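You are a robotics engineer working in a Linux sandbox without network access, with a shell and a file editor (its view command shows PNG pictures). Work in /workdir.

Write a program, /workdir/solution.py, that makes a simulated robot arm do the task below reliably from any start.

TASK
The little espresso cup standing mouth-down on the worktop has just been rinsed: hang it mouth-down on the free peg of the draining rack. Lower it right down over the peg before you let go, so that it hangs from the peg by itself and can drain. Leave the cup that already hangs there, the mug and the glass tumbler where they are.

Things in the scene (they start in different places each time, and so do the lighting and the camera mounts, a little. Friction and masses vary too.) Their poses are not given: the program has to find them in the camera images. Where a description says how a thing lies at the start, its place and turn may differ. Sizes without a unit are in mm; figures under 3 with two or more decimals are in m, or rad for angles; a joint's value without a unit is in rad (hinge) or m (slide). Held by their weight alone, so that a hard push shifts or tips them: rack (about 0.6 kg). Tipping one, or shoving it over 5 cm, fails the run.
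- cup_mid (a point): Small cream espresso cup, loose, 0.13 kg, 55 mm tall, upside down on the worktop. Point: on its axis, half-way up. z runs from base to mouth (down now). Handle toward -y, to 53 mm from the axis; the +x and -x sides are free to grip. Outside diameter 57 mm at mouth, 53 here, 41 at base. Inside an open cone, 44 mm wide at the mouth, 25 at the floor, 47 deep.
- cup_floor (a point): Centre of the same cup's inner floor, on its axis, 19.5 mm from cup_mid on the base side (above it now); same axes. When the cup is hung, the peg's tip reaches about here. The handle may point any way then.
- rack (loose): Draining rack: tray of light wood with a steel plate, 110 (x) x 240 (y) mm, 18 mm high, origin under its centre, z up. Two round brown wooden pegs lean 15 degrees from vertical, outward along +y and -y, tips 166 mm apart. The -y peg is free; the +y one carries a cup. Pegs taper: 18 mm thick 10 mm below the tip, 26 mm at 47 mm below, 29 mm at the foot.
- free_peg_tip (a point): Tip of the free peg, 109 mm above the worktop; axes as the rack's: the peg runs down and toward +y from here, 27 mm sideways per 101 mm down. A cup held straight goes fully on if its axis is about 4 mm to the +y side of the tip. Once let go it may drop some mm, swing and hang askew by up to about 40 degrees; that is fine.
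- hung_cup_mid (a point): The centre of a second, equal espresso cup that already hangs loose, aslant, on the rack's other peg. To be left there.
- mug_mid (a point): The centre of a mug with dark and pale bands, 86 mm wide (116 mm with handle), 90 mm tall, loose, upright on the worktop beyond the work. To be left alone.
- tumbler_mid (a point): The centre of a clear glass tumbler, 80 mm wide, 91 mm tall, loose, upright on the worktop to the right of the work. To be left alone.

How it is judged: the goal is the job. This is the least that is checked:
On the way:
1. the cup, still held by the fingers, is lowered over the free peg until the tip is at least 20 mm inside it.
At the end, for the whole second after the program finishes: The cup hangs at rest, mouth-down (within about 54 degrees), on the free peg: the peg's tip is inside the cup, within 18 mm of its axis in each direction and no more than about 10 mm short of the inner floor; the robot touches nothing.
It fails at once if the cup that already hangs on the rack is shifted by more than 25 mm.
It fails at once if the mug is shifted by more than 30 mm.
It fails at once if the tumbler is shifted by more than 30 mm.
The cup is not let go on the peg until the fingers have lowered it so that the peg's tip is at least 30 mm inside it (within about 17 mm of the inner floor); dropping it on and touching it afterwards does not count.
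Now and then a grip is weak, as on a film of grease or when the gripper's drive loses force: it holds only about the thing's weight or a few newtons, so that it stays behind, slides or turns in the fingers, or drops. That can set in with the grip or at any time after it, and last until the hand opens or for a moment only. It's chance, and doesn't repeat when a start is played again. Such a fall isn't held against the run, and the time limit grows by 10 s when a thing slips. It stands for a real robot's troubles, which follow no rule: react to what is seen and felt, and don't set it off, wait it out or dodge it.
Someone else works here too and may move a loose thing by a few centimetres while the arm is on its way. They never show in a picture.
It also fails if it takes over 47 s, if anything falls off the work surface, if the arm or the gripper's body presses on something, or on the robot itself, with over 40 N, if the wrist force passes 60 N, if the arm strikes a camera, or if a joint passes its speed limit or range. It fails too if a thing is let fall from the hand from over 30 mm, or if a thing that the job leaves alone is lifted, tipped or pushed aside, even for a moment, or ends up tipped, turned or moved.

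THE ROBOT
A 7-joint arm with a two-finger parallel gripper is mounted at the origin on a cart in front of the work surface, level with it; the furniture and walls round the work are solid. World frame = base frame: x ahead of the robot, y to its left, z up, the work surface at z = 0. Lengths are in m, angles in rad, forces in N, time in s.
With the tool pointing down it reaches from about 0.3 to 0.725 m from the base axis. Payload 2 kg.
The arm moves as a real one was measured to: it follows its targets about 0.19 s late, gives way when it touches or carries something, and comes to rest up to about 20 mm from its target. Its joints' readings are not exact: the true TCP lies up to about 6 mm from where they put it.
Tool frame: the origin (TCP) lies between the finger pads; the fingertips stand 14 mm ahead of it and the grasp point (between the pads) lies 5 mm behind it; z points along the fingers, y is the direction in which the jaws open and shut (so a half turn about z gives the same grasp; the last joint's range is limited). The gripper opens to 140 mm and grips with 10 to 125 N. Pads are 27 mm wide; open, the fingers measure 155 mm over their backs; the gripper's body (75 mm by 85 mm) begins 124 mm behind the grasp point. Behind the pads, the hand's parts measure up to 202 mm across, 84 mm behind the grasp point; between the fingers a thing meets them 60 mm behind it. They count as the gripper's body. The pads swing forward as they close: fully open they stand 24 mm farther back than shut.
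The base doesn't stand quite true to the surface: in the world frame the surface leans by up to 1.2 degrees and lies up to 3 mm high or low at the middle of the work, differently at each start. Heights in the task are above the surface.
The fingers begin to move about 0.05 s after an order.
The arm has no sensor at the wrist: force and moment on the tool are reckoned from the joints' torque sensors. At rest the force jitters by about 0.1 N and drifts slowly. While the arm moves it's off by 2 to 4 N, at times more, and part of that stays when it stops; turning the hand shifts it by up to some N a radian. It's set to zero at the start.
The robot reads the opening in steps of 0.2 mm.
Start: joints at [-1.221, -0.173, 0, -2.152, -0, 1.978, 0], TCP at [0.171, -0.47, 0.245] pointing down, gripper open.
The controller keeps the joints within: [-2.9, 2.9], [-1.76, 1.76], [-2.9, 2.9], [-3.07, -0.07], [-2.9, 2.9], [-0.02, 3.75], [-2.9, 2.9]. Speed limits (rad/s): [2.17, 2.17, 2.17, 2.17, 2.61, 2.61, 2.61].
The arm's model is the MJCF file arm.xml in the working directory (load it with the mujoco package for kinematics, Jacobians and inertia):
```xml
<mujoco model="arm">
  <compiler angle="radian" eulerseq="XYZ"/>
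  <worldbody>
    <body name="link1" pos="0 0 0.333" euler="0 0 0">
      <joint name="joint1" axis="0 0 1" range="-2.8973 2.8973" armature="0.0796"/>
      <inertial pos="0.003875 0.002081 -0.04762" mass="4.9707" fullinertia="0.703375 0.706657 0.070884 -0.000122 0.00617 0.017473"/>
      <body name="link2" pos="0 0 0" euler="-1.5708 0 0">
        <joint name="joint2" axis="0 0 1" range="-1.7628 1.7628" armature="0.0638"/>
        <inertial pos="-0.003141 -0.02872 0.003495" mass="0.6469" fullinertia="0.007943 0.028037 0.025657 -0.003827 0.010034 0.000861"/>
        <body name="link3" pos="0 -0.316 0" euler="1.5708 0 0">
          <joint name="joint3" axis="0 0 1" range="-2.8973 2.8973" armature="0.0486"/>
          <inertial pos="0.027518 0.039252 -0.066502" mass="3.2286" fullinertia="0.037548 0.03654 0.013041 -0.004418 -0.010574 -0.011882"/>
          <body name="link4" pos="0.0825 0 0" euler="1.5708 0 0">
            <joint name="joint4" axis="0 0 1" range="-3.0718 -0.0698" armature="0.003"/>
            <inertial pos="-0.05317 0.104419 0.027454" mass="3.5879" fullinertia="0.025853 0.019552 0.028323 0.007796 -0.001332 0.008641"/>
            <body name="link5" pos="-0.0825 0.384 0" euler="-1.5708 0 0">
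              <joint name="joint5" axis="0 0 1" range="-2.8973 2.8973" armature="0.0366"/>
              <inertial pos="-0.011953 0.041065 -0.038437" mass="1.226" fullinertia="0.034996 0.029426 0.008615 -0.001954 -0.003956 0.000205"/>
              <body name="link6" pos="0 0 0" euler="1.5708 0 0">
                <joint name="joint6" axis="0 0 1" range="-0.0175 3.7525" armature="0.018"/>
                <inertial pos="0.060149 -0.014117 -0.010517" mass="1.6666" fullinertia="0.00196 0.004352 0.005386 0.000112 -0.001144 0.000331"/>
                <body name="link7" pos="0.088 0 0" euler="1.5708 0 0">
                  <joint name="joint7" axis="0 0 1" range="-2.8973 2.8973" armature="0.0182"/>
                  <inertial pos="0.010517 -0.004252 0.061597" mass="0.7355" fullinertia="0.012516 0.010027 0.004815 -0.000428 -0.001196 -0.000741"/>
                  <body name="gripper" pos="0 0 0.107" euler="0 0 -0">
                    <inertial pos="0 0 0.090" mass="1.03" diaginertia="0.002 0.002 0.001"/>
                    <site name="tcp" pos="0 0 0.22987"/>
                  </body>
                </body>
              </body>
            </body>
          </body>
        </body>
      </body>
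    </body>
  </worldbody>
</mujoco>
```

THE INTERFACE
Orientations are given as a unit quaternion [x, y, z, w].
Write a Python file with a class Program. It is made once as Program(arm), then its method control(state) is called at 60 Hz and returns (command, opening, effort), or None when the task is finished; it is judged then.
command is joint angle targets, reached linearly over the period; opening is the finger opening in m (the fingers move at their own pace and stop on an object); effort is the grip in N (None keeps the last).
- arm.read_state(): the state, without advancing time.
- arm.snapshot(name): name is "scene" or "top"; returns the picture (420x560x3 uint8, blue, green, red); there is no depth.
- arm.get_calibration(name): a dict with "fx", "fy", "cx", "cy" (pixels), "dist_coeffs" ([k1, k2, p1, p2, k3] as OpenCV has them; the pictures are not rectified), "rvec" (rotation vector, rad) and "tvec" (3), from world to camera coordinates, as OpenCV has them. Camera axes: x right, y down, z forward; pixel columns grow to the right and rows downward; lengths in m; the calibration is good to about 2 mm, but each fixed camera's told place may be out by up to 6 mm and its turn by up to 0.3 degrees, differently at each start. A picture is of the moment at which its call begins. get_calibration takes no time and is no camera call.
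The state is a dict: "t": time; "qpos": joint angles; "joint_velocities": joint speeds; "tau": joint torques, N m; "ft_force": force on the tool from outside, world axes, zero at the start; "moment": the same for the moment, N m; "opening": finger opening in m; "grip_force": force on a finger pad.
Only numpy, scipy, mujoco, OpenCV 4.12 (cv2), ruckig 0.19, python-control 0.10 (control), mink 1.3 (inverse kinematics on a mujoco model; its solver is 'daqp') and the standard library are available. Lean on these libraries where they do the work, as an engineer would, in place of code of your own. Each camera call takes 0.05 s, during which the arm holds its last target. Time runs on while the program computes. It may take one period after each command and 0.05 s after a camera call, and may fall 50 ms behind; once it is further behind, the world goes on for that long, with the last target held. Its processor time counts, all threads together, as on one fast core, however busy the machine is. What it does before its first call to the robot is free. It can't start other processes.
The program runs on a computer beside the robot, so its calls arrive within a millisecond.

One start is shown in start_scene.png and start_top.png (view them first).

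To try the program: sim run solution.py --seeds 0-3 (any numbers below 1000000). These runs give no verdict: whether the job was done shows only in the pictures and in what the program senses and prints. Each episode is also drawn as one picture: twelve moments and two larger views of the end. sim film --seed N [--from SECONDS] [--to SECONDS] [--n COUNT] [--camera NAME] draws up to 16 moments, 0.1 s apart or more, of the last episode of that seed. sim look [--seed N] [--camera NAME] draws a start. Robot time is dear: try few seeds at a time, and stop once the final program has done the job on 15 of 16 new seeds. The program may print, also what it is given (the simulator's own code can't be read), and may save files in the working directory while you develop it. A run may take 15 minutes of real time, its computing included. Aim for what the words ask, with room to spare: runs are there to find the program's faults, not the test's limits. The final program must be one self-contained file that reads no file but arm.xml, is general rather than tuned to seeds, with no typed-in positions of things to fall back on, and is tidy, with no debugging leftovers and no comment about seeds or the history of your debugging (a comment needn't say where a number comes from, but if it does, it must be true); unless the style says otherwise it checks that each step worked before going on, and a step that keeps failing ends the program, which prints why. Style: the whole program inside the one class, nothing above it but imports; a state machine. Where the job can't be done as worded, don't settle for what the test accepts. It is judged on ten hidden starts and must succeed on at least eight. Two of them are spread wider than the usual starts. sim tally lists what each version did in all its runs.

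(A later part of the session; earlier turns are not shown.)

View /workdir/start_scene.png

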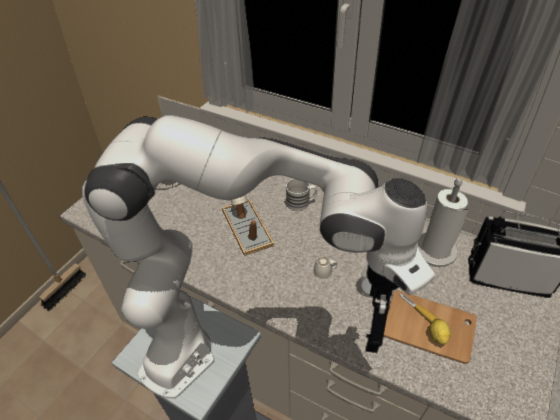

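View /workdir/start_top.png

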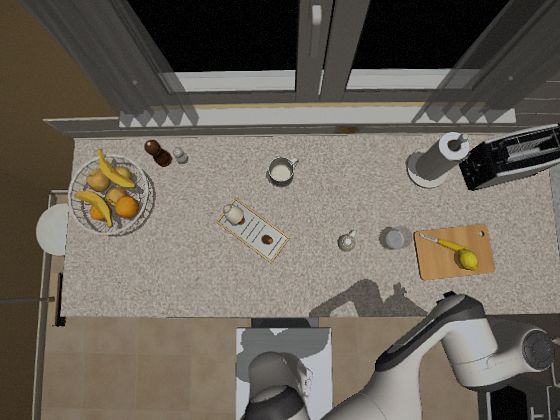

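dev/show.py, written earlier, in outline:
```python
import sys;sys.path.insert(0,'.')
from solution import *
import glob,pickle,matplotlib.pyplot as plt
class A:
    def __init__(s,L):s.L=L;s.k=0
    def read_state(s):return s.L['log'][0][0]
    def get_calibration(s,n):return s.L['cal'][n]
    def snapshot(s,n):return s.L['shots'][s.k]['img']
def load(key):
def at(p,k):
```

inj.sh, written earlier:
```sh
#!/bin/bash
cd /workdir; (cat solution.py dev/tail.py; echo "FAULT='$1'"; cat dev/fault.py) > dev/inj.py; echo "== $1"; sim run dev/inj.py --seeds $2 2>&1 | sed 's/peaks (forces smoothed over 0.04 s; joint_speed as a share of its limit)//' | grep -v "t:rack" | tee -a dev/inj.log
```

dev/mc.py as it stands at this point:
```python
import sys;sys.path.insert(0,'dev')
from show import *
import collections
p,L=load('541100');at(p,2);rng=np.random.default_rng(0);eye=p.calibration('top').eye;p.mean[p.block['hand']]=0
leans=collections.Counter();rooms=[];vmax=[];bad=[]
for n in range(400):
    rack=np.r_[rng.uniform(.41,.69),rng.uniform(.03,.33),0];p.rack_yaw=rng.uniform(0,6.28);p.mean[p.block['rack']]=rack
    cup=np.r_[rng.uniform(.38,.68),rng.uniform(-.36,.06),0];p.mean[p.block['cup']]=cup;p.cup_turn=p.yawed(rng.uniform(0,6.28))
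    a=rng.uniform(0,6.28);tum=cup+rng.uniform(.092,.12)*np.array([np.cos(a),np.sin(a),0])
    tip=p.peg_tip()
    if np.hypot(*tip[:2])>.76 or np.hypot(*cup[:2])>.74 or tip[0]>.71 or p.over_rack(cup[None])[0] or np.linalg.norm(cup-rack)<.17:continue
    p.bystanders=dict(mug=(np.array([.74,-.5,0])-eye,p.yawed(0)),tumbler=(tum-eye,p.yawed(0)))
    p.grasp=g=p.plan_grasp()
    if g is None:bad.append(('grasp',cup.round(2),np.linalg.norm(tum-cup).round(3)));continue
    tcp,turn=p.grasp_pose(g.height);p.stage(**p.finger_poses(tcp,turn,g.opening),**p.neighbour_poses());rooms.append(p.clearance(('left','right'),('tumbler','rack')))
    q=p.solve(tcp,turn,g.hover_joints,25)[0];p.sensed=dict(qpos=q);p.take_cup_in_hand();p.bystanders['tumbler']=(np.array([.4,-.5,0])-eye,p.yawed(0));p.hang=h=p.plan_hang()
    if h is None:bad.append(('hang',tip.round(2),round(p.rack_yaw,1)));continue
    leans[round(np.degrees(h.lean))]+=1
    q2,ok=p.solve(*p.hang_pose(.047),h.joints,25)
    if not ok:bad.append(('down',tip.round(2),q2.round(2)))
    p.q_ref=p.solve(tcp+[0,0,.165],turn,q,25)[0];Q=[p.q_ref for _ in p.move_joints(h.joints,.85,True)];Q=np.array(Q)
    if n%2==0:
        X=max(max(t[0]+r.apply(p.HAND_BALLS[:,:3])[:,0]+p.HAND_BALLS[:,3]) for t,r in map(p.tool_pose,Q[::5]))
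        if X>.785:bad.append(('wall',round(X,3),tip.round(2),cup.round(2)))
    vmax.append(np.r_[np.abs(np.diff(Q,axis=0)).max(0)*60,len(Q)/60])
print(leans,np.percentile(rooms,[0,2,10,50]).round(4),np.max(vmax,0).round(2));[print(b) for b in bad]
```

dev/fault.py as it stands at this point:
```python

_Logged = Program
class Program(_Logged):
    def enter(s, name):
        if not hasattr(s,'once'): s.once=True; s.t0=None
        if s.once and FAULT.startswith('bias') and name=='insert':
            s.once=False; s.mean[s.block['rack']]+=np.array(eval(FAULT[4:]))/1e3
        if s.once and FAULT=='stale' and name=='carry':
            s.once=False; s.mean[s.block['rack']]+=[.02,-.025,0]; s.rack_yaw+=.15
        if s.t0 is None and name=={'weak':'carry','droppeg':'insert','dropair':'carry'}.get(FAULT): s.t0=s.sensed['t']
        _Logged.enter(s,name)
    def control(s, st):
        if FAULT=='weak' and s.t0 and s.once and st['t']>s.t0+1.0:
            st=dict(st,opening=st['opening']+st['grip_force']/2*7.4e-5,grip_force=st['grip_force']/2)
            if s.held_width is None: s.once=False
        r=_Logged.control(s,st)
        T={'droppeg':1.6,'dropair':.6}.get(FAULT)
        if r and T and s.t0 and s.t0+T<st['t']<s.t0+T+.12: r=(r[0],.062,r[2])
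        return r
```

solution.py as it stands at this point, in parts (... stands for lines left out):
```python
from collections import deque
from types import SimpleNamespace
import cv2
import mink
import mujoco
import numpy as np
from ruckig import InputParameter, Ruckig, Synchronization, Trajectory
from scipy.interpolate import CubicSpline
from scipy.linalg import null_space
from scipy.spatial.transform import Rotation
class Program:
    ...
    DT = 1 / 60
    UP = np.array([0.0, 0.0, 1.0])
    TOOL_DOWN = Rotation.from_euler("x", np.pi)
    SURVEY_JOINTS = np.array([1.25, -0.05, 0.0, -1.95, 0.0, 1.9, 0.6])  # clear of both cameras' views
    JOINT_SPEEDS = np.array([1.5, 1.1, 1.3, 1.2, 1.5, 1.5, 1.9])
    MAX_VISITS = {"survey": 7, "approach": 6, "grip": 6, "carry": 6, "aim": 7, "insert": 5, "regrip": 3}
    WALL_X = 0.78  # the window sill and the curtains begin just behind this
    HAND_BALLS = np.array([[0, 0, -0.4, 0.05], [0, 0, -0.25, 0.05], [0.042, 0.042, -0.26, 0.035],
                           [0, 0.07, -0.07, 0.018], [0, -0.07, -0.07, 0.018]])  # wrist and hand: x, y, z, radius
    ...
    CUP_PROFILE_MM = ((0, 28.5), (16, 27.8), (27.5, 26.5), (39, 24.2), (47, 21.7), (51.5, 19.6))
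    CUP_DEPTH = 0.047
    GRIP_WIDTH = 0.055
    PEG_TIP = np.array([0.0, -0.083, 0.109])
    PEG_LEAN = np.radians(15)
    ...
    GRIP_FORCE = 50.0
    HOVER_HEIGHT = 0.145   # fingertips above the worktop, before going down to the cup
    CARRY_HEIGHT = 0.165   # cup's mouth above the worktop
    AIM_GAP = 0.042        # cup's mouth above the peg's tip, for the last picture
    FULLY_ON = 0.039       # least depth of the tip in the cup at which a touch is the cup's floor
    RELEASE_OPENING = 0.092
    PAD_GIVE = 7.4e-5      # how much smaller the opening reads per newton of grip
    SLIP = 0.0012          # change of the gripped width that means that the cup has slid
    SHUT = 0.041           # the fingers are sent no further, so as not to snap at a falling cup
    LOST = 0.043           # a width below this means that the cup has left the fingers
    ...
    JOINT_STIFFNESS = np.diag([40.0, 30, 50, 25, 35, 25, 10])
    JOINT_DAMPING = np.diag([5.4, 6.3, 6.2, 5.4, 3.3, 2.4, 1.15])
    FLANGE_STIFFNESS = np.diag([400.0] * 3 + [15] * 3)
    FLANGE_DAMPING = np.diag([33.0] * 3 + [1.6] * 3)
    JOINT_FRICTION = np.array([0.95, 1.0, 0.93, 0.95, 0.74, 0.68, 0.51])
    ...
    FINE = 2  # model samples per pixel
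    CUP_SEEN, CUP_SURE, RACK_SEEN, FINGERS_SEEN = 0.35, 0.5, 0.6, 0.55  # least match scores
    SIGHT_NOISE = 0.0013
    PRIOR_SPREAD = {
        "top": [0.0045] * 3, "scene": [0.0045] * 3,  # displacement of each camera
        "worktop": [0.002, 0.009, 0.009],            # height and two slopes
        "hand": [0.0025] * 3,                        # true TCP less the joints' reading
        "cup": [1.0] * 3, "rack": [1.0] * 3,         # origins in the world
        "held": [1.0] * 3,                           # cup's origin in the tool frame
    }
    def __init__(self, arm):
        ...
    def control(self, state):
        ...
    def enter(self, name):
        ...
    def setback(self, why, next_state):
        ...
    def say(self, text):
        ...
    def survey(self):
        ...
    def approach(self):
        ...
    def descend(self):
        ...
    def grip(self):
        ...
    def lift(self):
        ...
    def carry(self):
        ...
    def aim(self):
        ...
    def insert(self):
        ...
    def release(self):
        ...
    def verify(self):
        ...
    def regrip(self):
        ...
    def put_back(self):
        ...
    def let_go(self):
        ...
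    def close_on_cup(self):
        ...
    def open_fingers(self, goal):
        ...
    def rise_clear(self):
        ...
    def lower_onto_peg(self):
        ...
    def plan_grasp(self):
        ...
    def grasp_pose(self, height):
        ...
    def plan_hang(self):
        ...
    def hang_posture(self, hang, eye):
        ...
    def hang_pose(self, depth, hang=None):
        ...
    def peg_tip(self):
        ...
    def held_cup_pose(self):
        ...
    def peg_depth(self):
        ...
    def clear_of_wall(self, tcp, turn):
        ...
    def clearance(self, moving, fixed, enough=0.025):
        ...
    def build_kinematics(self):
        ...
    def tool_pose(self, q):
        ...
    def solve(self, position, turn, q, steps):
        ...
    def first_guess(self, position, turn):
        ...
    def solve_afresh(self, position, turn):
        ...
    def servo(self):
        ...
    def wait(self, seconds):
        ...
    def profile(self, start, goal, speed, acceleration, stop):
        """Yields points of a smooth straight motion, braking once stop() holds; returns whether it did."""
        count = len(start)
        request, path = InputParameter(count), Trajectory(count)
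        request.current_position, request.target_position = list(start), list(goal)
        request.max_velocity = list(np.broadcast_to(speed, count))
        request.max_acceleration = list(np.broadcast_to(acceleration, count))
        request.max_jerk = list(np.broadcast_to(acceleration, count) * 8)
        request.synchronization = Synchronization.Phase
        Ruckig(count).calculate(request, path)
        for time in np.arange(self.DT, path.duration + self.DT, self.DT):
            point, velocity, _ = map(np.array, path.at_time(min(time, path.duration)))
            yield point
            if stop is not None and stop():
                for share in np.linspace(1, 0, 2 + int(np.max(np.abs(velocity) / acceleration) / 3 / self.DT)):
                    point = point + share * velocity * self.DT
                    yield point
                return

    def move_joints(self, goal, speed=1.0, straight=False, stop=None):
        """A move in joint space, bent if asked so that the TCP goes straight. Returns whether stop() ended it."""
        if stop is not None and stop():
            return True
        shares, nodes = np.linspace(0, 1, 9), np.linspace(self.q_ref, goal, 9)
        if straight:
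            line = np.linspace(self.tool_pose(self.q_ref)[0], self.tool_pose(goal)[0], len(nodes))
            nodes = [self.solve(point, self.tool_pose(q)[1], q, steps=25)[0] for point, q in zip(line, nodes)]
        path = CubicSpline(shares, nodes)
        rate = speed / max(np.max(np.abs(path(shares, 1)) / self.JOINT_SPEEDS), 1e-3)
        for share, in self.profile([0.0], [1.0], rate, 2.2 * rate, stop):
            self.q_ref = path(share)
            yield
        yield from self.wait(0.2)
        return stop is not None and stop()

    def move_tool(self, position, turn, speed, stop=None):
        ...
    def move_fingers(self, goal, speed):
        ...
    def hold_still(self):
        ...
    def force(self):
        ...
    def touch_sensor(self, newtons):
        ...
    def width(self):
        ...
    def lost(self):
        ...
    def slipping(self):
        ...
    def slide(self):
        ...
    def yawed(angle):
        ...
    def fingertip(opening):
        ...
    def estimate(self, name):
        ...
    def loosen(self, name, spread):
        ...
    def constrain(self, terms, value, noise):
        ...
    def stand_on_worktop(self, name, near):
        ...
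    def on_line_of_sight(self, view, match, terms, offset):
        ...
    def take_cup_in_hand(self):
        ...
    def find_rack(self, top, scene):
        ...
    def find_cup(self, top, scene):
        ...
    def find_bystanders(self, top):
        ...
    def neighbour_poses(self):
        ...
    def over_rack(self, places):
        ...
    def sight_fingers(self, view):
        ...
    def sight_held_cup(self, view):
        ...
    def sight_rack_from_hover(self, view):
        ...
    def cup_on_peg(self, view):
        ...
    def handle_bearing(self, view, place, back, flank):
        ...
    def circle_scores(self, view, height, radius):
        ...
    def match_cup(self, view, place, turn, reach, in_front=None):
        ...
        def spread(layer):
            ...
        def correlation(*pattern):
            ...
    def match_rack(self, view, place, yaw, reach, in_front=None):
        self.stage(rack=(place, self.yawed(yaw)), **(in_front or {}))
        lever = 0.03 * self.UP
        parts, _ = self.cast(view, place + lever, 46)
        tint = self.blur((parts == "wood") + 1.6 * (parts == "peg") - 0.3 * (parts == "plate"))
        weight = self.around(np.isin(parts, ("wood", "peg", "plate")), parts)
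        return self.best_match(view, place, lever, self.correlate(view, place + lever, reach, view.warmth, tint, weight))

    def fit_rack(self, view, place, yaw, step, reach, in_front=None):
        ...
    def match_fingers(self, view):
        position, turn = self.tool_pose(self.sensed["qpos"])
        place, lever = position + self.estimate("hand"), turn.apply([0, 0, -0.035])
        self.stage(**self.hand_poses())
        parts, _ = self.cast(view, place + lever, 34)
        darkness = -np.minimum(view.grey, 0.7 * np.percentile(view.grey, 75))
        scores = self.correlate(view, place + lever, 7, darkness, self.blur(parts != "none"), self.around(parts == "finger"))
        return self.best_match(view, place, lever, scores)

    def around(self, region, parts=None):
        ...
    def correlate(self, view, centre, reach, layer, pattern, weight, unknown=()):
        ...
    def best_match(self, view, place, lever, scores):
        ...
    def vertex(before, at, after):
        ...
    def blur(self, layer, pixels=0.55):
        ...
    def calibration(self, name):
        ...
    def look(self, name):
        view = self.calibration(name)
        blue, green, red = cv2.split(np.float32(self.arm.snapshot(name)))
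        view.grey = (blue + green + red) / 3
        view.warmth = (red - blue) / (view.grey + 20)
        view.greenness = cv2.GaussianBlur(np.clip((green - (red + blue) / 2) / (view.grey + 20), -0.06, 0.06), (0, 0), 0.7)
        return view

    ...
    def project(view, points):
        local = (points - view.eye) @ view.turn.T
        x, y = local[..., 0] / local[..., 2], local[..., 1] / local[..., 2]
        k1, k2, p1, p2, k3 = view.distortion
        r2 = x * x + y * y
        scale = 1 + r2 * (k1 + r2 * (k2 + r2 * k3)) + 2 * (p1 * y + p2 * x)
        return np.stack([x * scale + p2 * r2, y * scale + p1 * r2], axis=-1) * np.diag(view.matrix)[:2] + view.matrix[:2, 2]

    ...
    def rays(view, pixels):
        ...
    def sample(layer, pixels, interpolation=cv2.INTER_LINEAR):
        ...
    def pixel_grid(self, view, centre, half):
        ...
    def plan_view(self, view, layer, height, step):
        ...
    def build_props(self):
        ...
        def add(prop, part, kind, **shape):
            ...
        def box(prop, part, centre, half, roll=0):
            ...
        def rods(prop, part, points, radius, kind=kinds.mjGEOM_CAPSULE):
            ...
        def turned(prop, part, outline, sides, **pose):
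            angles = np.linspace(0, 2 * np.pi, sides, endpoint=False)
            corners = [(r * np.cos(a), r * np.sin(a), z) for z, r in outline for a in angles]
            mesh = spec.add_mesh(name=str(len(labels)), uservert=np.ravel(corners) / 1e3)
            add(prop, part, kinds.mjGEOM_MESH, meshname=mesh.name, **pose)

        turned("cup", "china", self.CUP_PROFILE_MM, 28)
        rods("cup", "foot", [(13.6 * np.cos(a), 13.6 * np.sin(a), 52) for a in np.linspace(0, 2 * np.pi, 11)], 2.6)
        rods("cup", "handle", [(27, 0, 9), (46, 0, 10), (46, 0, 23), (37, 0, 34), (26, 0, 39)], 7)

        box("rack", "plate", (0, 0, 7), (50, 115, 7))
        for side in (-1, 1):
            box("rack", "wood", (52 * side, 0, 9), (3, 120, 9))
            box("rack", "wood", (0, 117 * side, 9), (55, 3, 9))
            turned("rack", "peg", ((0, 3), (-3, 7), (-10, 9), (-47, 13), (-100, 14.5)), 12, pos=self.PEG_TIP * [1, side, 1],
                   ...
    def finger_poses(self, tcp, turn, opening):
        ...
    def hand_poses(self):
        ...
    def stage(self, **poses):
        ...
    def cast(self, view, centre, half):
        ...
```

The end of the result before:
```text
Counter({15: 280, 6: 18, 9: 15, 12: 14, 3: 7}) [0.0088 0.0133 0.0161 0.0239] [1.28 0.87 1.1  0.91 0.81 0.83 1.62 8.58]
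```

```bash
cd /workdir; python - <<'E'
s=open('dev/mc.py').read()
s=s.replace("    vmax.append","    if len(Q)>200:print(round(len(Q)/60,1),Q[0].round(1),Q[-1].round(1),np.abs(np.diff(Q,axis=0)).max(0).argmax(),tip.round(2))\n    vmax.append")
open('dev/mc.py','w').write(s)
E
OMP_NUM_THREADS=1 python dev/mc.py
```

```text
4.4 [-0.4 -0.3 -0.  -2.4 -0.   2.1  1.4] [ 0.8  0.8 -0.8 -1.1  0.6  1.5 -0. ] 3 [0.62 0.26 0.11]
5.3 [-0.2 -0.3 -0.  -2.4 -0.   2.1  1. ] [ 0.9  1.  -0.7 -0.8  0.4  1.5 -0.9] 3 [0.66 0.3  0.11]
6.2 [-0.6  0.1 -0.  -2.  -0.   2.1 -0.7] [ 0.8  1.  -0.7 -0.8  0.4  1.5 -0.8] 3 [0.65 0.29 0.11]
3.4 [-0.5  0.1 -0.  -2.  -0.   2.1  1.1] [ 0.4  0.7 -0.3 -1.   0.   1.7  2.6] 3 [0.71 0.14 0.11]
3.8 [-0.3 -0.3  0.  -2.4 -0.   2.1  0.8] [ 0.2  0.7  0.  -1.1  0.   1.8 -2.8] 6 [0.71 0.18 0.11]
4.7 [-0.3 -0.2 -0.  -2.3 -0.   2.1 -1. ] [ 0.7  0.9 -0.7 -0.9  0.5  1.5  2.5] 6 [0.65 0.25 0.11]
8.3 [-0.5  0.5 -0.  -1.3 -0.   1.9  0.3] [ 0.9  1.1 -0.7 -0.6  0.6  1.4 -0.4] 3 [0.6  0.4  0.11]
4.6 [-0.6 -0.1 -0.  -2.2 -0.   2.1 -1.1] [ 0.7  0.8 -0.8 -1.   0.6  1.6  0.3] 3 [0.66 0.26 0.11]
3.5 [-0.6  0.2 -0.  -1.8 -0.   2.   0.6] [ 0.8  0.8 -0.8 -1.1  0.5  1.5 -0.2] 3 [0.62 0.22 0.11]
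3.6 [-0.3  0.2 -0.  -1.8 -0.   2.   1. ] [ 1.   0.9 -0.8 -0.9  0.3  1.6 -0.9] 6 [0.63 0.37 0.11]
4.6 [-0.2  0.2 -0.  -1.9 -0.   2.  -0.5] [ 0.7  1.  -0.7 -0.8  0.6  1.3 -0.1] 3 [0.6  0.29 0.11]
3.9 [-0.2 -0.4 -0.  -2.5 -0.   2.1  1.4] [ 0.9  0.8 -0.8 -1.1  0.5  1.5 -0.2] 3 [0.57 0.28 0.11]
4.8 [-0.4  0.3 -0.  -1.7 -0.   2.  -1.4] [ 0.8  0.9 -0.7 -0.8  0.6  1.5 -0.2] 3 [0.61 0.35 0.11]
4.6 [-0.5  0.2 -0.  -1.8 -0.   2.  -1. ] [ 0.9  0.9 -0.7 -1.   0.5  1.4 -0.1] 3 [0.56 0.33 0.11]
5.1 [ 0.  -0.  -0.  -2.1 -0.   2.1 -1.2] [ 0.7  1.  -0.7 -0.7  0.6  1.5  0.3] 3 [0.67 0.3  0.11]
5.8 [-0.3  0.4 -0.  -1.6 -0.   2.  -1.1] [ 0.8  1.  -0.7 -0.6  0.5  1.4 -0.6] 3 [0.64 0.32 0.11]
5.9 [ 0.1 -0.4 -0.  -2.5 -0.   2.1  0.9] [ 0.7  1.  -0.7 -0.8  0.6  1.4  0.1] 3 [0.63 0.28 0.11]
5.9 [-0.5  0.2 -0.  -1.8 -0.   2.   0.2] [ 0.9  1.  -0.7 -0.8  0.6  1.4 -0.2] 3 [0.61 0.36 0.11]
3.8 [-0.5 -0.2 -0.  -2.3 -0.   2.1  0.8] [ 1.1  0.8 -0.8 -1.1  0.3  1.8 -1. ] 6 [0.62 0.38 0.11]
3.5 [-0.6  0.3 -0.  -1.8 -0.   2.   1.5] [ 1.   0.7 -0.8 -1.2  0.4  1.5 -0.3] 6 [0.53 0.32 0.11]
8.6 [-0.6 -0.2 -0.  -2.3 -0.   2.1  1.2] [ 0.6  1.  -0.5 -0.6  0.3  1.4  2.3] 3 [0.68 0.24 0.11]
4.3 [-0.3 -0.1 -0.  -2.2 -0.   2.1 -1.1] [ 0.7  0.9 -0.5 -0.9  0.2  1.5 -0.9] 3 [0.66 0.22 0.11]
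6.1 [-0.4  0.3 -0.  -1.6 -0.   2.   0.7] [ 0.6  1.  -0.5 -0.7  0.4  1.3 -0.1] 3 [0.59 0.32 0.11]
6.7 [-0.2 -0.4 -0.  -2.5 -0.   2.1  0.9] [ 0.9  1.  -0.7 -0.7  0.4  1.5 -0.7] 3 [0.63 0.39 0.11]
8.2 [-0.5 -0.3 -0.  -2.4 -0.   2.1  0.3] [ 0.6  1.  -0.5 -0.7  0.4  1.5  0.3] 3 [0.66 0.32 0.11]
4.0 [-0.4  0.5 -0.  -1.5 -0.   1.9 -0.2] [ 1.1  0.8 -0.8 -1.   0.4  1.5 -0.4] 3 [0.52 0.39 0.11]
4.5 [-0.1 -0.2 -0.  -2.4 -0.   2.1  0.2] [ 0.7  0.9 -0.7 -0.9  0.5  1.5  2.4] 3 [0.69 0.2  0.11]
3.7 [-0.4  0.2 -0.  -1.8 -0.   2.   1.5] [ 1.1  0.8 -0.8 -1.   0.3  1.6 -0.7] 6 [0.57 0.36 0.11]
4.2 [-0.3 -0.3 -0.  -2.4 -0.   2.1  1.5] [ 0.8  0.9 -0.7 -0.9  0.4  1.5 -0.6] 3 [0.64 0.24 0.11]
5.3 [-0.4 -0.2 -0.  -2.3 -0.   2.1 -1.1] [ 0.8  0.9 -0.7 -0.9  0.6  1.6  0.2] 3 [0.69 0.29 0.11]
3.5 [-0.5  0.5  0.  -1.4 -0.   1.9  0.6] [ 0.7 -0.1  0.  -2.3 -0.3  2.2 -0.7] 3 [0.44 0.27 0.11]
Counter({15: 280, 6: 18, 9: 15, 12: 14, 3: 7}) [0.0088 0.0133 0.0161 0.0239] [1.28 0.87 1.1  0.91 0.81 0.83 1.62 8.58]
```

```bash
cd /workdir; python - <<'E'
s=open('solution.py').read()
def rep(a,b):
    global s
    assert s.count(a)==1,(a,s.count(a));s=s.replace(a,b)
rep("shares, nodes = np.linspace(0, 1, 9), np.linspace(self.q_ref, goal, 9)","nodes = np.linspace(self.q_ref, goal, 13)")
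rep('''        path = CubicSpline(shares, nodes)
''','''        lengths = np.cumsum(np.linalg.norm(np.diff(nodes, axis=0) / self.JOINT_SPEEDS, axis=1) + 1e-6)
        shares = np.r_[0, lengths / lengths[-1]]
        path = CubicSpline(shares, nodes)
''')
rep("= -0.55","= -0.68")
open('solution.py','w').write(s)
E
OMP_NUM_THREADS=1 python dev/mc.py; awk 'length>120{print FILENAME": "FNR": "length}' solution.py; cat solution.py | sed -n 1,470p
```

```text
3.4 [-0.3 -0.3  0.  -2.4 -0.   2.1  0.8] [ 0.2  0.7  0.  -1.1  0.   1.8 -2.8] 6 [0.71 0.18 0.11]
3.4 [-0.3 -0.2 -0.  -2.3 -0.   2.1 -1. ] [ 0.7  0.9 -0.7 -0.9  0.5  1.5  2.5] 6 [0.65 0.25 0.11]
Counter({15: 280, 6: 18, 9: 16, 12: 12, 3: 8}) [0.0088 0.0133 0.0161 0.0239] [1.28 0.93 1.1  1.   0.79 0.82 1.62 3.43]
solution.py: 385: 122
solution.py: 856: 121
solution.py: 877: 125
solution.py: 931: 123
solution.py: 941: 124
solution.py: 996: 124
from collections import deque
from types import SimpleNamespace

import cv2
import mink
import mujoco
import numpy as np
from ruckig import InputParameter, Ruckig, Synchronization, Trajectory
from scipy.interpolate import CubicSpline
from scipy.linalg import null_space
from scipy.spatial.transform import Rotation


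class Program:
    """Hangs the espresso cup mouth-down on the free peg of the draining rack.

    A state machine. Each state is a generator that yields once per control period and
    returns the name of the next state.

    Things are found by ray-casting small models of them and matching these with the
    pictures. A Kalman filter merges the lines of sight to cup, rack and fingers, and so
    also learns the errors of the camera mounts, of the worktop and of the joint readings.

    The cup's frame here: origin at the centre of the mouth, z toward the base, handle on +x.
    """

    DT = 1 / 60
    UP = np.array([0.0, 0.0, 1.0])
    TOOL_DOWN = Rotation.from_euler("x", np.pi)
    SURVEY_JOINTS = np.array([1.25, -0.05, 0.0, -1.95, 0.0, 1.9, 0.6])  # clear of both cameras' views
    JOINT_SPEEDS = np.array([1.5, 1.1, 1.3, 1.2, 1.5, 1.5, 1.9])
    MAX_VISITS = {"survey": 7, "approach": 6, "grip": 6, "carry": 6, "aim": 7, "insert": 5, "regrip": 3}

    WALL_X = 0.78  # the window sill and the curtains begin just behind this
    HAND_BALLS = np.array([[0, 0, -0.4, 0.05], [0, 0, -0.25, 0.05], [0.042, 0.042, -0.26, 0.035],
                           [0, 0.07, -0.07, 0.018], [0, -0.07, -0.07, 0.018]])  # wrist and hand: x, y, z, radius

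    # The things
    CUP_PROFILE_MM = ((0, 28.5), (16, 27.8), (27.5, 26.5), (39, 24.2), (47, 21.7), (51.5, 19.6))
    CUP_DEPTH = 0.047
    GRIP_WIDTH = 0.055
    PEG_TIP = np.array([0.0, -0.083, 0.109])
    PEG_LEAN = np.radians(15)

    # The job
    GRIP_FORCE = 50.0
    HOVER_HEIGHT = 0.145   # fingertips above the worktop, before going down to the cup
    CARRY_HEIGHT = 0.165   # cup's mouth above the worktop
    AIM_GAP = 0.042        # cup's mouth above the peg's tip, for the last picture
    FULLY_ON = 0.039       # least depth of the tip in the cup at which a touch is the cup's floor
    RELEASE_OPENING = 0.092
    PAD_GIVE = 7.4e-5      # how much smaller the opening reads per newton of grip
    SLIP = 0.0012          # change of the gripped width that means that the cup has slid
    SHUT = 0.041           # the fingers are sent no further, so as not to snap at a falling cup
    LOST = 0.043           # a width below this means that the cup has left the fingers

    # The arm's servo, fitted to recorded motion: springs and dampers on joints and flange
    JOINT_STIFFNESS = np.diag([40.0, 30, 50, 25, 35, 25, 10])
    JOINT_DAMPING = np.diag([5.4, 6.3, 6.2, 5.4, 3.3, 2.4, 1.15])
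    FLANGE_STIFFNESS = np.diag([400.0] * 3 + [15] * 3)
    FLANGE_DAMPING = np.diag([33.0] * 3 + [1.6] * 3)
    JOINT_FRICTION = np.array([0.95, 1.0, 0.93, 0.95, 0.74, 0.68, 0.51])

    # Vision
    FINE = 2  # model samples per pixel
    CUP_SEEN, CUP_SURE, RACK_SEEN, FINGERS_SEEN = 0.35, 0.5, 0.6, 0.55  # least match scores
    SIGHT_NOISE = 0.0013
    PRIOR_SPREAD = {
        "top": [0.0045] * 3, "scene": [0.0045] * 3,  # displacement of each camera
        "worktop": [0.002, 0.009, 0.009],            # height and two slopes
        "hand": [0.0025] * 3,                        # true TCP less the joints' reading
        "cup": [1.0] * 3, "rack": [1.0] * 3,         # origins in the world
        "held": [1.0] * 3,                           # cup's origin in the tool frame
    }

    def __init__(self, arm):
        cv2.setNumThreads(1)
        self.arm = arm
        self.build_kinematics()
        self.build_props()
        self.block = {name: slice(3 * i, 3 * i + 3) for i, name in enumerate(self.PRIOR_SPREAD)}
        self.mean = np.zeros(3 * len(self.block))
        self.cov = np.diag(np.ravel(list(self.PRIOR_SPREAD.values())) ** 2)

        self.sensed = arm.read_state()
        self.q_ref = np.array(self.sensed["qpos"])
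        self.past_refs = deque([self.q_ref] * 8, maxlen=8)
        self.forces = deque([np.zeros(3)], maxlen=6)
        self.integral = np.zeros(7)
        self.opening = self.sensed["opening"]

        self.rack_yaw = self.cup_turn = self.bystanders = None  # what the survey finds besides the filter's state
        self.grasp = self.hang = self.pick_joints = None        # plans
        self.held_turn = None   # the cup's orientation in the tool frame
        self.held_width = None  # the cup's width where it was gripped; None with an empty hand
        self.confirmed = False  # whether a repeated survey has just found the thing in doubt unmoved
        self.lowered = False    # whether the fingers have brought the cup right down over the peg
        self.hopeless = False   # whether only putting the cup down is left to do

        self.states = {state.__name__: state for state in (
            self.survey, self.approach, self.descend, self.grip, self.lift, self.carry, self.aim, self.insert,
            self.release, self.verify, self.put_back, self.let_go, self.regrip)}
        self.visits = dict.fromkeys(self.states, 0)
        self.trouble = "none"
        self.enter("survey")

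    # ------------------------------------------------------------------ state machine

    def control(self, state):
        self.sensed = state
        self.forces.append(np.array(state["ft_force"]))
        while self.running is not None:
            try:
                next(self.running)
                return self.servo(), self.opening, self.GRIP_FORCE
            except StopIteration as end:
                self.enter(end.value)
        return None

    def enter(self, name):
        self.running = None
        if name == "done":
            self.say("done: the cup hangs on the peg")
        elif name == "failed" or self.visits[name] >= self.MAX_VISITS.get(name, np.inf):
            self.say(f"giving up: {self.trouble}")
        else:
            self.visits[name] += 1
            self.running = self.states[name]()

    def setback(self, why, next_state):
        self.trouble = why
        self.say(f"{why} -> {next_state}")
        return next_state

    def say(self, text):
        print(f"[{self.sensed['t']:5.1f} s] {text}")

    # ------------------------------------------------------------------ states

    def survey(self):
        """With the arm out of the way, find everything in both cameras."""
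        if self.held_width is None:
            yield from self.move_joints(self.SURVEY_JOINTS)
        elif (yield from self.move_joints(self.SURVEY_JOINTS, speed=0.7, stop=self.slipping)):
            return self.setback("the cup slipped while being carried", "put_back")
        top, scene = self.look("top"), self.look("scene")
        before = {name: self.estimate(name) for name in ("rack", "cup")}
        if not self.find_rack(top, scene):
            return self.setback("the rack is not to be seen", "survey")
        holding = self.held_width is not None
        if not holding:
            if not self.find_cup(top, scene):
                return self.setback("no cup is seen standing mouth-down on the worktop", "survey")
            self.find_bystanders(top)
        doubted = "rack" if holding else "cup"
        self.confirmed = np.linalg.norm(self.estimate(doubted) - before[doubted]) < 0.005
        return "carry" if holding else "approach"

    def approach(self):
        """Hover over the cup, line the camera up with the fingers, and see that the cup is still there."""
        self.grasp = self.plan_grasp()
        if self.grasp is None:
            return self.setback("there is no room or reach to grip the cup", "failed")
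        self.opening = self.grasp.opening
        yield from self.move_joints(self.grasp.hover_joints)
        scene = self.look("scene")
        self.loosen("hand", 0.0015)
        self.sight_fingers(scene)
        match = self.match_cup(scene, self.estimate("cup"), self.cup_turn, 14, self.hand_poses())
        if match.score > self.CUP_SEEN and match.shift < 0.006:
            self.on_line_of_sight(scene, match, {"cup": np.eye(3)}, match.lever)
        elif not self.confirmed:
            return self.setback("the cup is not seen where it was", "survey")
        return "descend"

    def descend(self):
        """After a last look from close by, lower the open fingers round the cup, stopping at any touch."""
        yield from self.move_tool(*self.grasp_pose(0.105), speed=0.15)
        yield from self.wait(0.12)
        match = self.match_cup(self.look("scene"), self.estimate("cup"), self.cup_turn, 14, self.hand_poses())
        if match.score > self.CUP_SURE and match.shift > 0.008:
            return self.setback("the cup has just been moved", "let_go")
        if (yield from self.move_tool(*self.grasp_pose(self.grasp.height), speed=0.07, stop=self.touch_sensor(5))):
            return self.setback("the fingers met something on the way down", "let_go")
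        yield from self.wait(0.2)
        return "grip"

    def grip(self):
        if not (yield from self.close_on_cup()):
            return self.setback("the fingers did not close on the cup's sides", "let_go")
        if self.slipping():
            yield from self.open_fingers(self.grasp.opening)
            return self.setback("the grip is weak", "grip")
        self.take_cup_in_hand()
        self.pick_joints, self.confirmed = self.q_ref, False
        return "lift"

    def lift(self):
        position, turn = self.tool_pose(self.q_ref)
        if (yield from self.move_tool(position + self.CARRY_HEIGHT * self.UP, turn, speed=0.18, stop=self.slipping)):
            return self.setback("the cup slipped while being lifted", "put_back")
        return "carry"

    def carry(self):
        """Bring the cup over the free peg, leaning as the peg does."""
        self.hang = self.plan_hang()
        if self.hang is None:
            self.hopeless = True
            return self.setback("there is no room or reach to hang the cup", "put_back")
        if (yield from self.move_joints(self.hang.joints, speed=0.85, straight=True, stop=self.slipping)):
            return self.setback("the cup slipped while being carried", "put_back")
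        self.loosen("hand", 0.0025)
        return "aim"

    def aim(self):
        """Measure cup and peg in one picture."""
        yield from self.wait(0.1)
        scene = self.look("scene")
        if self.lost():
            return self.setback("the cup dropped from the fingers over the peg", "release")
        if not self.sight_held_cup(scene):
            if self.slipping() or self.visits["insert"] > 0:
                return self.setback("the cup is not seen in the hand as it was gripped", "put_back")
            self.say("the held cup is hidden; its grip has stayed firm, so going on by touch")
        shift = self.sight_rack_from_hover(scene)
        if shift is None and not self.confirmed:
            return self.setback("the rack is not seen where it was", "survey")
        if shift is not None and shift > 0.008:
            return self.setback("the rack has been moved", "carry")
        return "insert"

    def insert(self):
        """Lower the cup over the peg, and decide from what was felt whether it may be let go."""
        felt = yield from self.lower_onto_peg()
        yield from self.hold_still()
        if self.lost():
            self.lowered = False
            return self.setback("the cup dropped from the fingers over the peg", "release")
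        firm_touch = felt.touched and not self.slipping()
        if felt.depth > self.FULLY_ON and (firm_touch or self.cup_on_peg(self.look("scene"))):
            self.say(f"the peg's tip is {1e3 * felt.depth:.0f} mm inside the cup")
            self.lowered = felt.held_throughout
            return "release"

        position, turn = self.hang_pose(-self.AIM_GAP)
        yield from self.move_tool(position + felt.aside, turn, speed=0.08, stop=self.lost)
        if self.slipping():
            return self.setback("the cup slipped and did not go over the peg", "put_back")
        if felt.touched and felt.depth > 0.01:  # the peg was inside and rubbed: it lies the way the cup was pushed
            self.mean[self.block["rack"]] += felt.aside + 0.002 * felt.across / max(np.linalg.norm(felt.across), 1)
            return self.setback(f"the cup stuck {1e3 * felt.depth:.0f} mm down the peg", "insert")
        self.loosen("hand", 0.003)
        return self.setback("the cup's rim met the peg" if felt.touched else "the peg was not felt in the cup", "aim")

    def release(self):
        """Open slowly and draw back along the fingers."""
        yield from self.open_fingers(self.RELEASE_OPENING)
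        yield from self.wait(0.3)
        position, turn = self.tool_pose(self.q_ref)
        back = np.clip(self.peg_depth() + self.AIM_GAP, 0, 0.1)
        yield from self.move_tool(position - back * turn.apply(self.UP), turn, speed=0.12)
        return "verify"

    def verify(self):
        yield from self.wait(0.5)
        if not self.cup_on_peg(self.look("scene")):
            self.lowered = False
            return self.setback("the cup is not on the peg", "let_go")
        if not self.lowered:
            return self.setback("the cup fell onto the peg instead of being lowered", "regrip")
        return "done"

    def regrip(self):
        """Take the cup that has fallen onto the peg, and lift it off to hang it properly."""
        yield from self.move_tool(*self.hang_pose(-self.AIM_GAP + 0.01), speed=0.08)
        touched = yield from self.move_tool(*self.hang_pose(self.CUP_DEPTH), speed=0.05, stop=self.touch_sensor(4))
        yield from self.wait(0.2)
        if touched or not (yield from self.close_on_cup()) or self.slipping():
            return self.setback("the cup could not be gripped on the peg", "release")
        yield from self.move_tool(*self.hang_pose(-self.AIM_GAP + 0.015), speed=0.06, stop=self.slipping)
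        return "insert"

    def put_back(self):
        """Stand the cup, if it is still in the hand, where it came from, for a fresh grip."""
        place, turn = self.tool_pose(self.pick_joints)
        here, here_turn = self.tool_pose(self.q_ref)
        barely_lifted = np.linalg.norm(here - place) < 0.008
        if not self.lost() and np.linalg.norm((here - place)[:2]) > 0.01:
            sag = self.slide() * self.UP
            above = self.solve(place + self.CARRY_HEIGHT * self.UP + sag, turn, self.pick_joints, steps=25)[0]
            yield from self.move_tool(here + sag, here_turn, speed=0.15, stop=self.lost)
            yield from self.move_joints(above, speed=0.85, straight=True, stop=self.lost)
        if self.tool_pose(self.q_ref)[0][2] > place[2] + 0.05:
            yield from self.move_tool(place + 0.04 * self.UP, turn, speed=0.18, stop=self.lost)
        yield from self.wait(0.15)
        touch = self.touch_sensor(4)
        yield from self.move_tool(place, turn, speed=0.035, stop=lambda: self.lost() or touch())
        yield from self.hold_still()

        if self.lost():
            over_peg = np.linalg.norm((self.held_cup_pose()[0] - self.peg_tip())[:2]) < 0.04
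            return self.setback("the cup is out of the fingers", "release" if over_peg else "let_go")
        if barely_lifted:
            yield from self.open_fingers(self.grasp.opening)
            return "grip"
        self.stand_on_worktop("cup", self.estimate("cup"))
        yield from self.rise_clear()
        return "failed" if self.hopeless else "approach"

    def let_go(self):
        yield from self.rise_clear()
        return "survey"

    # ------------------------------------------------------------------ steps of the states

    def close_on_cup(self):
        """Returns whether the fingers have stopped at the cup's width."""
        yield from self.move_fingers(self.SHUT, speed=0.08)
        yield from self.wait(0.2)
        if abs(self.width() - self.GRIP_WIDTH) < 0.0055:
            self.held_width = self.width()
        return self.held_width is not None

    def open_fingers(self, goal):
        speed = 0.25 if self.lost() else 0.07
        self.held_width, self.opening = None, self.sensed["opening"]
        yield from self.move_fingers(goal, speed)

    def rise_clear(self):
        yield from self.open_fingers(self.grasp.opening)
        position, turn = self.tool_pose(self.q_ref)
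        position[2] = max(position[2], self.grasp_pose(self.HOVER_HEIGHT)[0][2])
        yield from self.move_tool(position, turn, speed=0.18)

    def lower_onto_peg(self):
        """Go down along the peg, yielding sideways, until something is felt. Returns what was felt, and where."""
        axis = self.hang.cup_turn.apply(self.UP)
        felt = SimpleNamespace(touched=False, held_throughout=True, aside=np.zeros(3), across=np.zeros(3))
        depth, speed = -self.AIM_GAP + 0.015, 0.0
        yield from self.move_tool(*self.hang_pose(depth), speed=0.06, stop=self.lost)
        rest = self.force()
        while depth < self.CUP_DEPTH + 0.012 and not felt.touched and not self.lost():
            push = self.force() - rest
            if depth < -0.01:
                rest += 0.1 * push
            elif np.linalg.norm(push) < 1.8:  # the reading's drift is slow; a touch is quick
                rest += np.clip(push, -0.6, 0.6) * 2 * self.DT
            along = push @ axis
            felt.touched, felt.across = along > 3.5, push - along * axis
            if self.sensed["grip_force"] < 0.2 and depth < self.FULLY_ON or self.slide() > 0.015:
                felt.held_throughout = False

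            sideways = np.linalg.norm(felt.across)
            if sideways > 1.8 and depth > 0.01:
                step = felt.across / sideways * min(sideways - 1.8, 2) * 0.006 * self.DT
                felt.aside = np.clip(felt.aside + step, -0.008, 0.008)
            wanted = 0.012 if depth > 0.034 or along > 2 or sideways > 2.5 else 0.03
            speed += np.clip(wanted - speed, -0.15 * self.DT, 0.15 * self.DT)
            depth += speed * self.DT
            position, turn = self.hang_pose(depth)
            self.q_ref = self.solve(position + felt.aside, turn, self.q_ref, steps=3)[0]
            yield
        felt.depth = self.peg_depth() + self.slide()
        return felt

    # ------------------------------------------------------------------ planning

    def plan_grasp(self):
        """The top-down grip across the cup that keeps best clear of the handle and the neighbours."""
        best, best_merit = None, -np.inf
        cup, cup_turn = self.estimate("cup"), self.cup_turn
        for height, opening, loss in ((0.015, 0.086, 0.0), (0.015, 0.076, 0.003), (0.025, 0.074, 0.006)):
            for off in np.radians(np.arange(-40, 41, 8)):
                turn = cup_turn * self.yawed(off) * self.TOOL_DOWN
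                tcp = cup + (height + self.fingertip(self.GRIP_WIDTH)) * self.UP
                self.stage(**self.finger_poses(tcp, turn, opening), **self.neighbour_poses())
                room = self.clearance(("left", "right"), ("rack", "mug", "tumbler"))
                merit = min(room, 0.016) - loss - 0.012 * off ** 2
                if merit > best_merit and room > 0:
                    best, best_merit = SimpleNamespace(turn=turn, height=height, opening=opening), merit
        if best is None:
            return None
        hover = cup + (self.HOVER_HEIGHT + self.fingertip(self.GRIP_WIDTH)) * self.UP
        either_way = sorted((best.turn, best.turn * self.yawed(np.pi)),
                            key=lambda turn: (not self.clear_of_wall(hover, turn), abs(self.first_guess(hover, turn)[6])))
        for best.turn in either_way:
            best.hover_joints, reached = self.solve_afresh(hover, best.turn)
            if reached:
                return best
        return None

    def grasp_pose(self, height):
        """Tool pose that puts the fingertips, once shut on the cup, this high above its mouth."""
        position = self.estimate("cup") - self.estimate("hand") + (height + self.fingertip(self.GRIP_WIDTH)) * self.UP
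        return position, self.grasp.turn

    def plan_hang(self):
        """The cup's turn about the peg, and as much of the peg's lean as the arm can reach."""
        rack_turn = self.yawed(self.rack_yaw)
        eye = self.calibration("scene").eye
        sight = (self.peg_tip() - eye)[:2]
        sight /= np.linalg.norm(sight)
        for lean in self.PEG_LEAN * np.linspace(1, 0, 6):
            options = []
            for spin in np.radians(np.arange(0, 360, 15)):
                cup_turn = rack_turn * Rotation.from_euler("x", lean) * self.yawed(spin)
                hang = SimpleNamespace(cup_turn=cup_turn, lean=lean)
                tcp, turn = self.hang_pose(self.CUP_DEPTH, hang)
                self.stage(cup=(tcp + turn.apply(self.estimate("held")), cup_turn),
                           **self.finger_poses(tcp, turn, self.RELEASE_OPENING), **self.neighbour_poses())
                room = self.clearance(("left", "right", "cup"), ("mug", "tumbler"))
                jaws = turn.apply([0, 1, 0])
                cost = (200 * max(0.02 - room, 0)
                        + 4.0 * (jaws @ rack_turn.apply([0, 1, 0])) ** 4  # a finger sticks out over the rack's end
                        + 1.5 * (jaws[:2] @ sight) ** 4                   # a finger hides the cup
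                        + 0.05 * self.first_guess(tcp, turn)[6] ** 2)     # the last joint nears its limit
                if self.clear_of_wall(*self.hang_pose(-self.AIM_GAP, hang)):
                    options.append((cost, hang))
            for _, hang in sorted(options, key=lambda option: option[0])[:3]:
                hang.joints = self.hang_posture(hang, eye)
                if hang.joints is not None:
                    return hang
        return None

    def hang_posture(self, hang, eye):
        """Joint angles above the peg, with the elbow swung out of a camera's line of sight; None if out of reach."""
        position, turn = self.hang_pose(-self.AIM_GAP, hang)
        q, _ = self.solve_afresh(position, turn)
        sight = (position - eye) / np.linalg.norm(position - eye)
        best, best_gap = None, 0.0
        for swing in (0, -0.25, -0.5, -0.75):
            q, reached = self.solve(position, turn, np.r_[q[:2], swing, q[3:]], steps=25)
            self.tool_pose(q)  # leaves the links' poses in self.data
            shoulder, elbow, wrist = (self.data.body(name).xpos for name in ("link2", "link4", "link5"))
            limb = np.r_[np.linspace(shoulder, elbow, 6), np.linspace(elbow, wrist, 6)]
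            gap = min(np.linalg.norm(np.cross(limb - eye, sight), axis=1).min(), 0.18)
            if reached and gap > best_gap + 0.005 and self.solve(*self.hang_pose(self.CUP_DEPTH, hang), q, steps=25)[1]:
                best, best_gap = q, gap
        return best

    def hang_pose(self, depth, hang=None):
        """Tool pose at which the peg's tip is this deep inside the held cup."""
        hang = hang or self.hang
        inward = self.yawed(self.rack_yaw).apply([0, 0.0045 * (1 - hang.lean / self.PEG_LEAN) ** 2, 0])
        mouth = self.peg_tip() + inward - depth * hang.cup_turn.apply(self.UP)
        turn = hang.cup_turn * self.held_turn.inv()
        return mouth - turn.apply(self.estimate("held")) - self.estimate("hand"), turn

    def peg_tip(self):
        return self.estimate("rack") + self.yawed(self.rack_yaw).apply(self.PEG_TIP)

    def held_cup_pose(self):
        position, turn = self.tool_pose(self.sensed["qpos"])
        return position + self.estimate("hand") + turn.apply(self.estimate("held")), turn * self.held_turn

    def peg_depth(self):
        mouth, turn = self.held_cup_pose()
        return turn.inv().apply(self.peg_tip() - mouth)[2]

    def clear_of_wall(self, tcp, turn):
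        return np.all(tcp[0] + turn.apply(self.HAND_BALLS[:, :3])[:, 0] + self.HAND_BALLS[:, 3] < self.WALL_X)

    def clearance(self, moving, fixed, enough=0.025):
        """Least distance between two sets of staged props."""
        first, second = (np.flatnonzero(np.isin(self.prop_of, names)) for names in (moving, fixed))
        centres, radii = self.props_data.geom_xpos, self.props.geom_rbound
        gaps = np.linalg.norm(centres[first, None] - centres[second], axis=2) - radii[first, None] - radii[second]
        return min((mujoco.mj_geomDistance(self.props, self.props_data, first[i], second[j], enough, None)
                    for i, j in np.argwhere(gaps < enough)), default=enough)
```

```bash
cd /workdir; python - <<'E'
s=open('solution.py').read()
def rep(a,b):
    global s
    assert s.count(a)==1,(a,s.count(a));s=s.replace(a,b)
rep('''        touch = self.touch_sensor(4)
        yield from self.move_tool(place, turn, speed=0.035, stop=lambda: self.lost() or touch())
''','''        light_touch, firm_touch = self.touch_sensor(4), self.touch_sensor(9)

        def down():
            gap = self.tool_pose(self.sensed["qpos"])[0][2] - place[2] - self.slide()
            return self.lost() or firm_touch() or (light_touch() and gap < 0.012)

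        yield from self.move_tool(place, turn, speed=0.035, stop=down)
''')
rep('''if self.sensed["grip_force"] < 0.2 and depth < self.FULLY_ON or self.slide() > 0.015:''','''if (self.sensed["grip_force"] < 0.2 and depth < self.FULLY_ON) or self.slide() > 0.015:''')
rep('''        either_way = sorted((best.turn, best.turn * self.yawed(np.pi)),
                            key=lambda turn: (not self.clear_of_wall(hover, turn), abs(self.first_guess(hover, turn)[6])))
        for best.turn in either_way:
            best.hover_joints, reached = self.solve_afresh(hover, best.turn)
            if reached:
                return best
''','''
        def awkwardness(turn):
            return not self.clear_of_wall(hover, turn), abs(self.first_guess(hover, turn)[6])

        for turn in sorted((best.turn, best.turn * self.yawed(np.pi)), key=awkwardness):
            joints, reached = self.solve_afresh(hover, turn)
            if reached:
                best.turn, best.hover_joints = turn, joints
                return best
''')
rep('''        return self.best_match(view, place, lever, self.correlate(view, place + lever, reach, view.warmth, tint, weight))
''','''        scores = self.correlate(view, place + lever, reach, view.warmth, tint, weight)
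        return self.best_match(view, place, lever, scores)
''')
rep('''        scores = self.correlate(view, place + lever, 7, darkness, self.blur(parts != "none"), self.around(parts == "finger"))
''','''        black, weight = self.blur(parts != "none"), self.around(parts == "finger")
        scores = self.correlate(view, place + lever, 7, darkness, black, weight)
''')
rep('''        view.greenness = cv2.GaussianBlur(np.clip((green - (red + blue) / 2) / (view.grey + 20), -0.06, 0.06), (0, 0), 0.7)
''','''        greenness = (green - (red + blue) / 2) / (view.grey + 20)
        view.greenness = cv2.GaussianBlur(np.clip(greenness, -0.06, 0.06), (0, 0), 0.7)
''')
rep('''        return np.stack([x * scale + p2 * r2, y * scale + p1 * r2], axis=-1) * np.diag(view.matrix)[:2] + view.matrix[:2, 2]
''','''        bent = np.stack([x * scale + p2 * r2, y * scale + p1 * r2], axis=-1)
        return bent * np.diag(view.matrix)[:2] + view.matrix[:2, 2]
''')
rep('''((0, 3), (-3, 7), (-10, 9), (-47, 13), (-100, 14.5)), 12, pos=self.PEG_TIP * [1, side, 1],''','''self.PEG_PROFILE_MM, 12, pos=self.PEG_TIP * [1, side, 1],''')
rep("    PEG_TIP = np.array([0.0, -0.083, 0.109])\n","    PEG_PROFILE_MM = ((0, 3), (-3, 7), (-10, 9), (-47, 13), (-100, 14.5))\n    PEG_TIP = np.array([0.0, -0.083, 0.109])  # in the rack's frame\n")
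rep("    # The things\n","    # The things; a profile lists (height, radius)\n")
rep('''"""Yields points of a smooth straight motion, braking once stop() holds; returns whether it did."""''','''"""Yields the points of a smooth straight motion, and brakes once stop() holds."""''')
rep('''    def grip(self):
''','''    def grip(self):
        """Close on the cup, and check its width and the force on the pads."""
''')
rep('''    def lift(self):
''','''    def lift(self):
        """Raise the cup above everything that it has to pass."""
''')
rep('''    def verify(self):
''','''    def verify(self):
        """See that the cup hangs by itself."""
''')
rep('''    def let_go(self):
''','''    def let_go(self):
        """Get the empty hand out of the way, to start afresh."""
''')
rep('''            self.say("done: the cup hangs on the peg")''','''            self.say("done: the cup hangs on the peg")''')
open('solution.py','w').write(s)
E
awk 'length>120{print FNR": "length}' solution.py; python - <<'E'
import sys;sys.path.insert(0,'dev')
from show import *
p,L=load('541100');at(p,2)
for e in(0,1e-12,1e-9,1e-6,1e-4):
    pos,t=p.tool_pose(p.q_ref);print(len(list(p.move_tool(pos+e,t,.1))),len(list(p.move_joints(p.q_ref+e))),len(list(p.move_joints(p.q_ref+e,.85,True))),np.abs(p.tool_pose(p.q_ref)[0]-pos).max())
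E
sed -i "s/s.t0+1.0/s.t0+.5/; s/'weak':'carry'/'weak':'lift'/" dev/fault.py; dev/inj.sh weak 24; dev/inj.sh droppeg 25
```

```text
0 20 20 0.0
1 20 20 3.804984105570952e-12
1 20 20 3.8048774964050125e-09
2 20 20 3.8048865391437925e-06
6 20 20 0.00038050954424945216
== weak
seed 24: ran (32.02 s, 0.68 s of it while the program computed)
  : {'wrist_N': 5.24, 'joint_speed': 0.69}; upsets: ['cup was moved 35 mm at 3.9 s']
  printed:
    [  4.6 s] the cup is not seen where it was -> survey
    [ 12.6 s] the cup slipped while being lifted -> put_back
    [ 28.1 s] the peg's tip is 46 mm inside the cup
    [ 30.5 s] done: the cup hangs on the peg
    survey@0.0 approach@2.4 survey@4.6 approach@6.4 descend@8.4 grip@11.2 lift@11.9 put_back@12.6 approach@16.6 descend@17.0 grip@19.8 lift@20.6 carry@21.9 aim@23.8 insert@23.9 release@28.1 verify@30.0 done@30.5
    key 525775
seed 24 drawn, picture: /workdir/pics/film_74_24.png
1 run
== droppeg
seed 25: ran (28.03 s, 0.45 s of it while the program computed)
  : {'wrist_N': 4.9, 'joint_speed': 0.69}
  printed:
    [ 13.5 s] the cup dropped from the fingers over the peg -> release
    [ 15.3 s] the cup fell onto the peg instead of being lowered -> regrip
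    [ 24.1 s] the peg's tip is 47 mm inside the cup
    [ 26.6 s] done: the cup hangs on the peg
    survey@0.0 approach@2.4 descend@4.6 grip@7.3 lift@8.1 carry@9.4 aim@11.3 insert@11.4 release@13.5 verify@14.8 regrip@15.3 insert@20.5 release@24.1 verify@26.1 done@26.6
    key 531580
seed 25 drawn, picture: /workdir/pics/film_75_25.png
1 run
```

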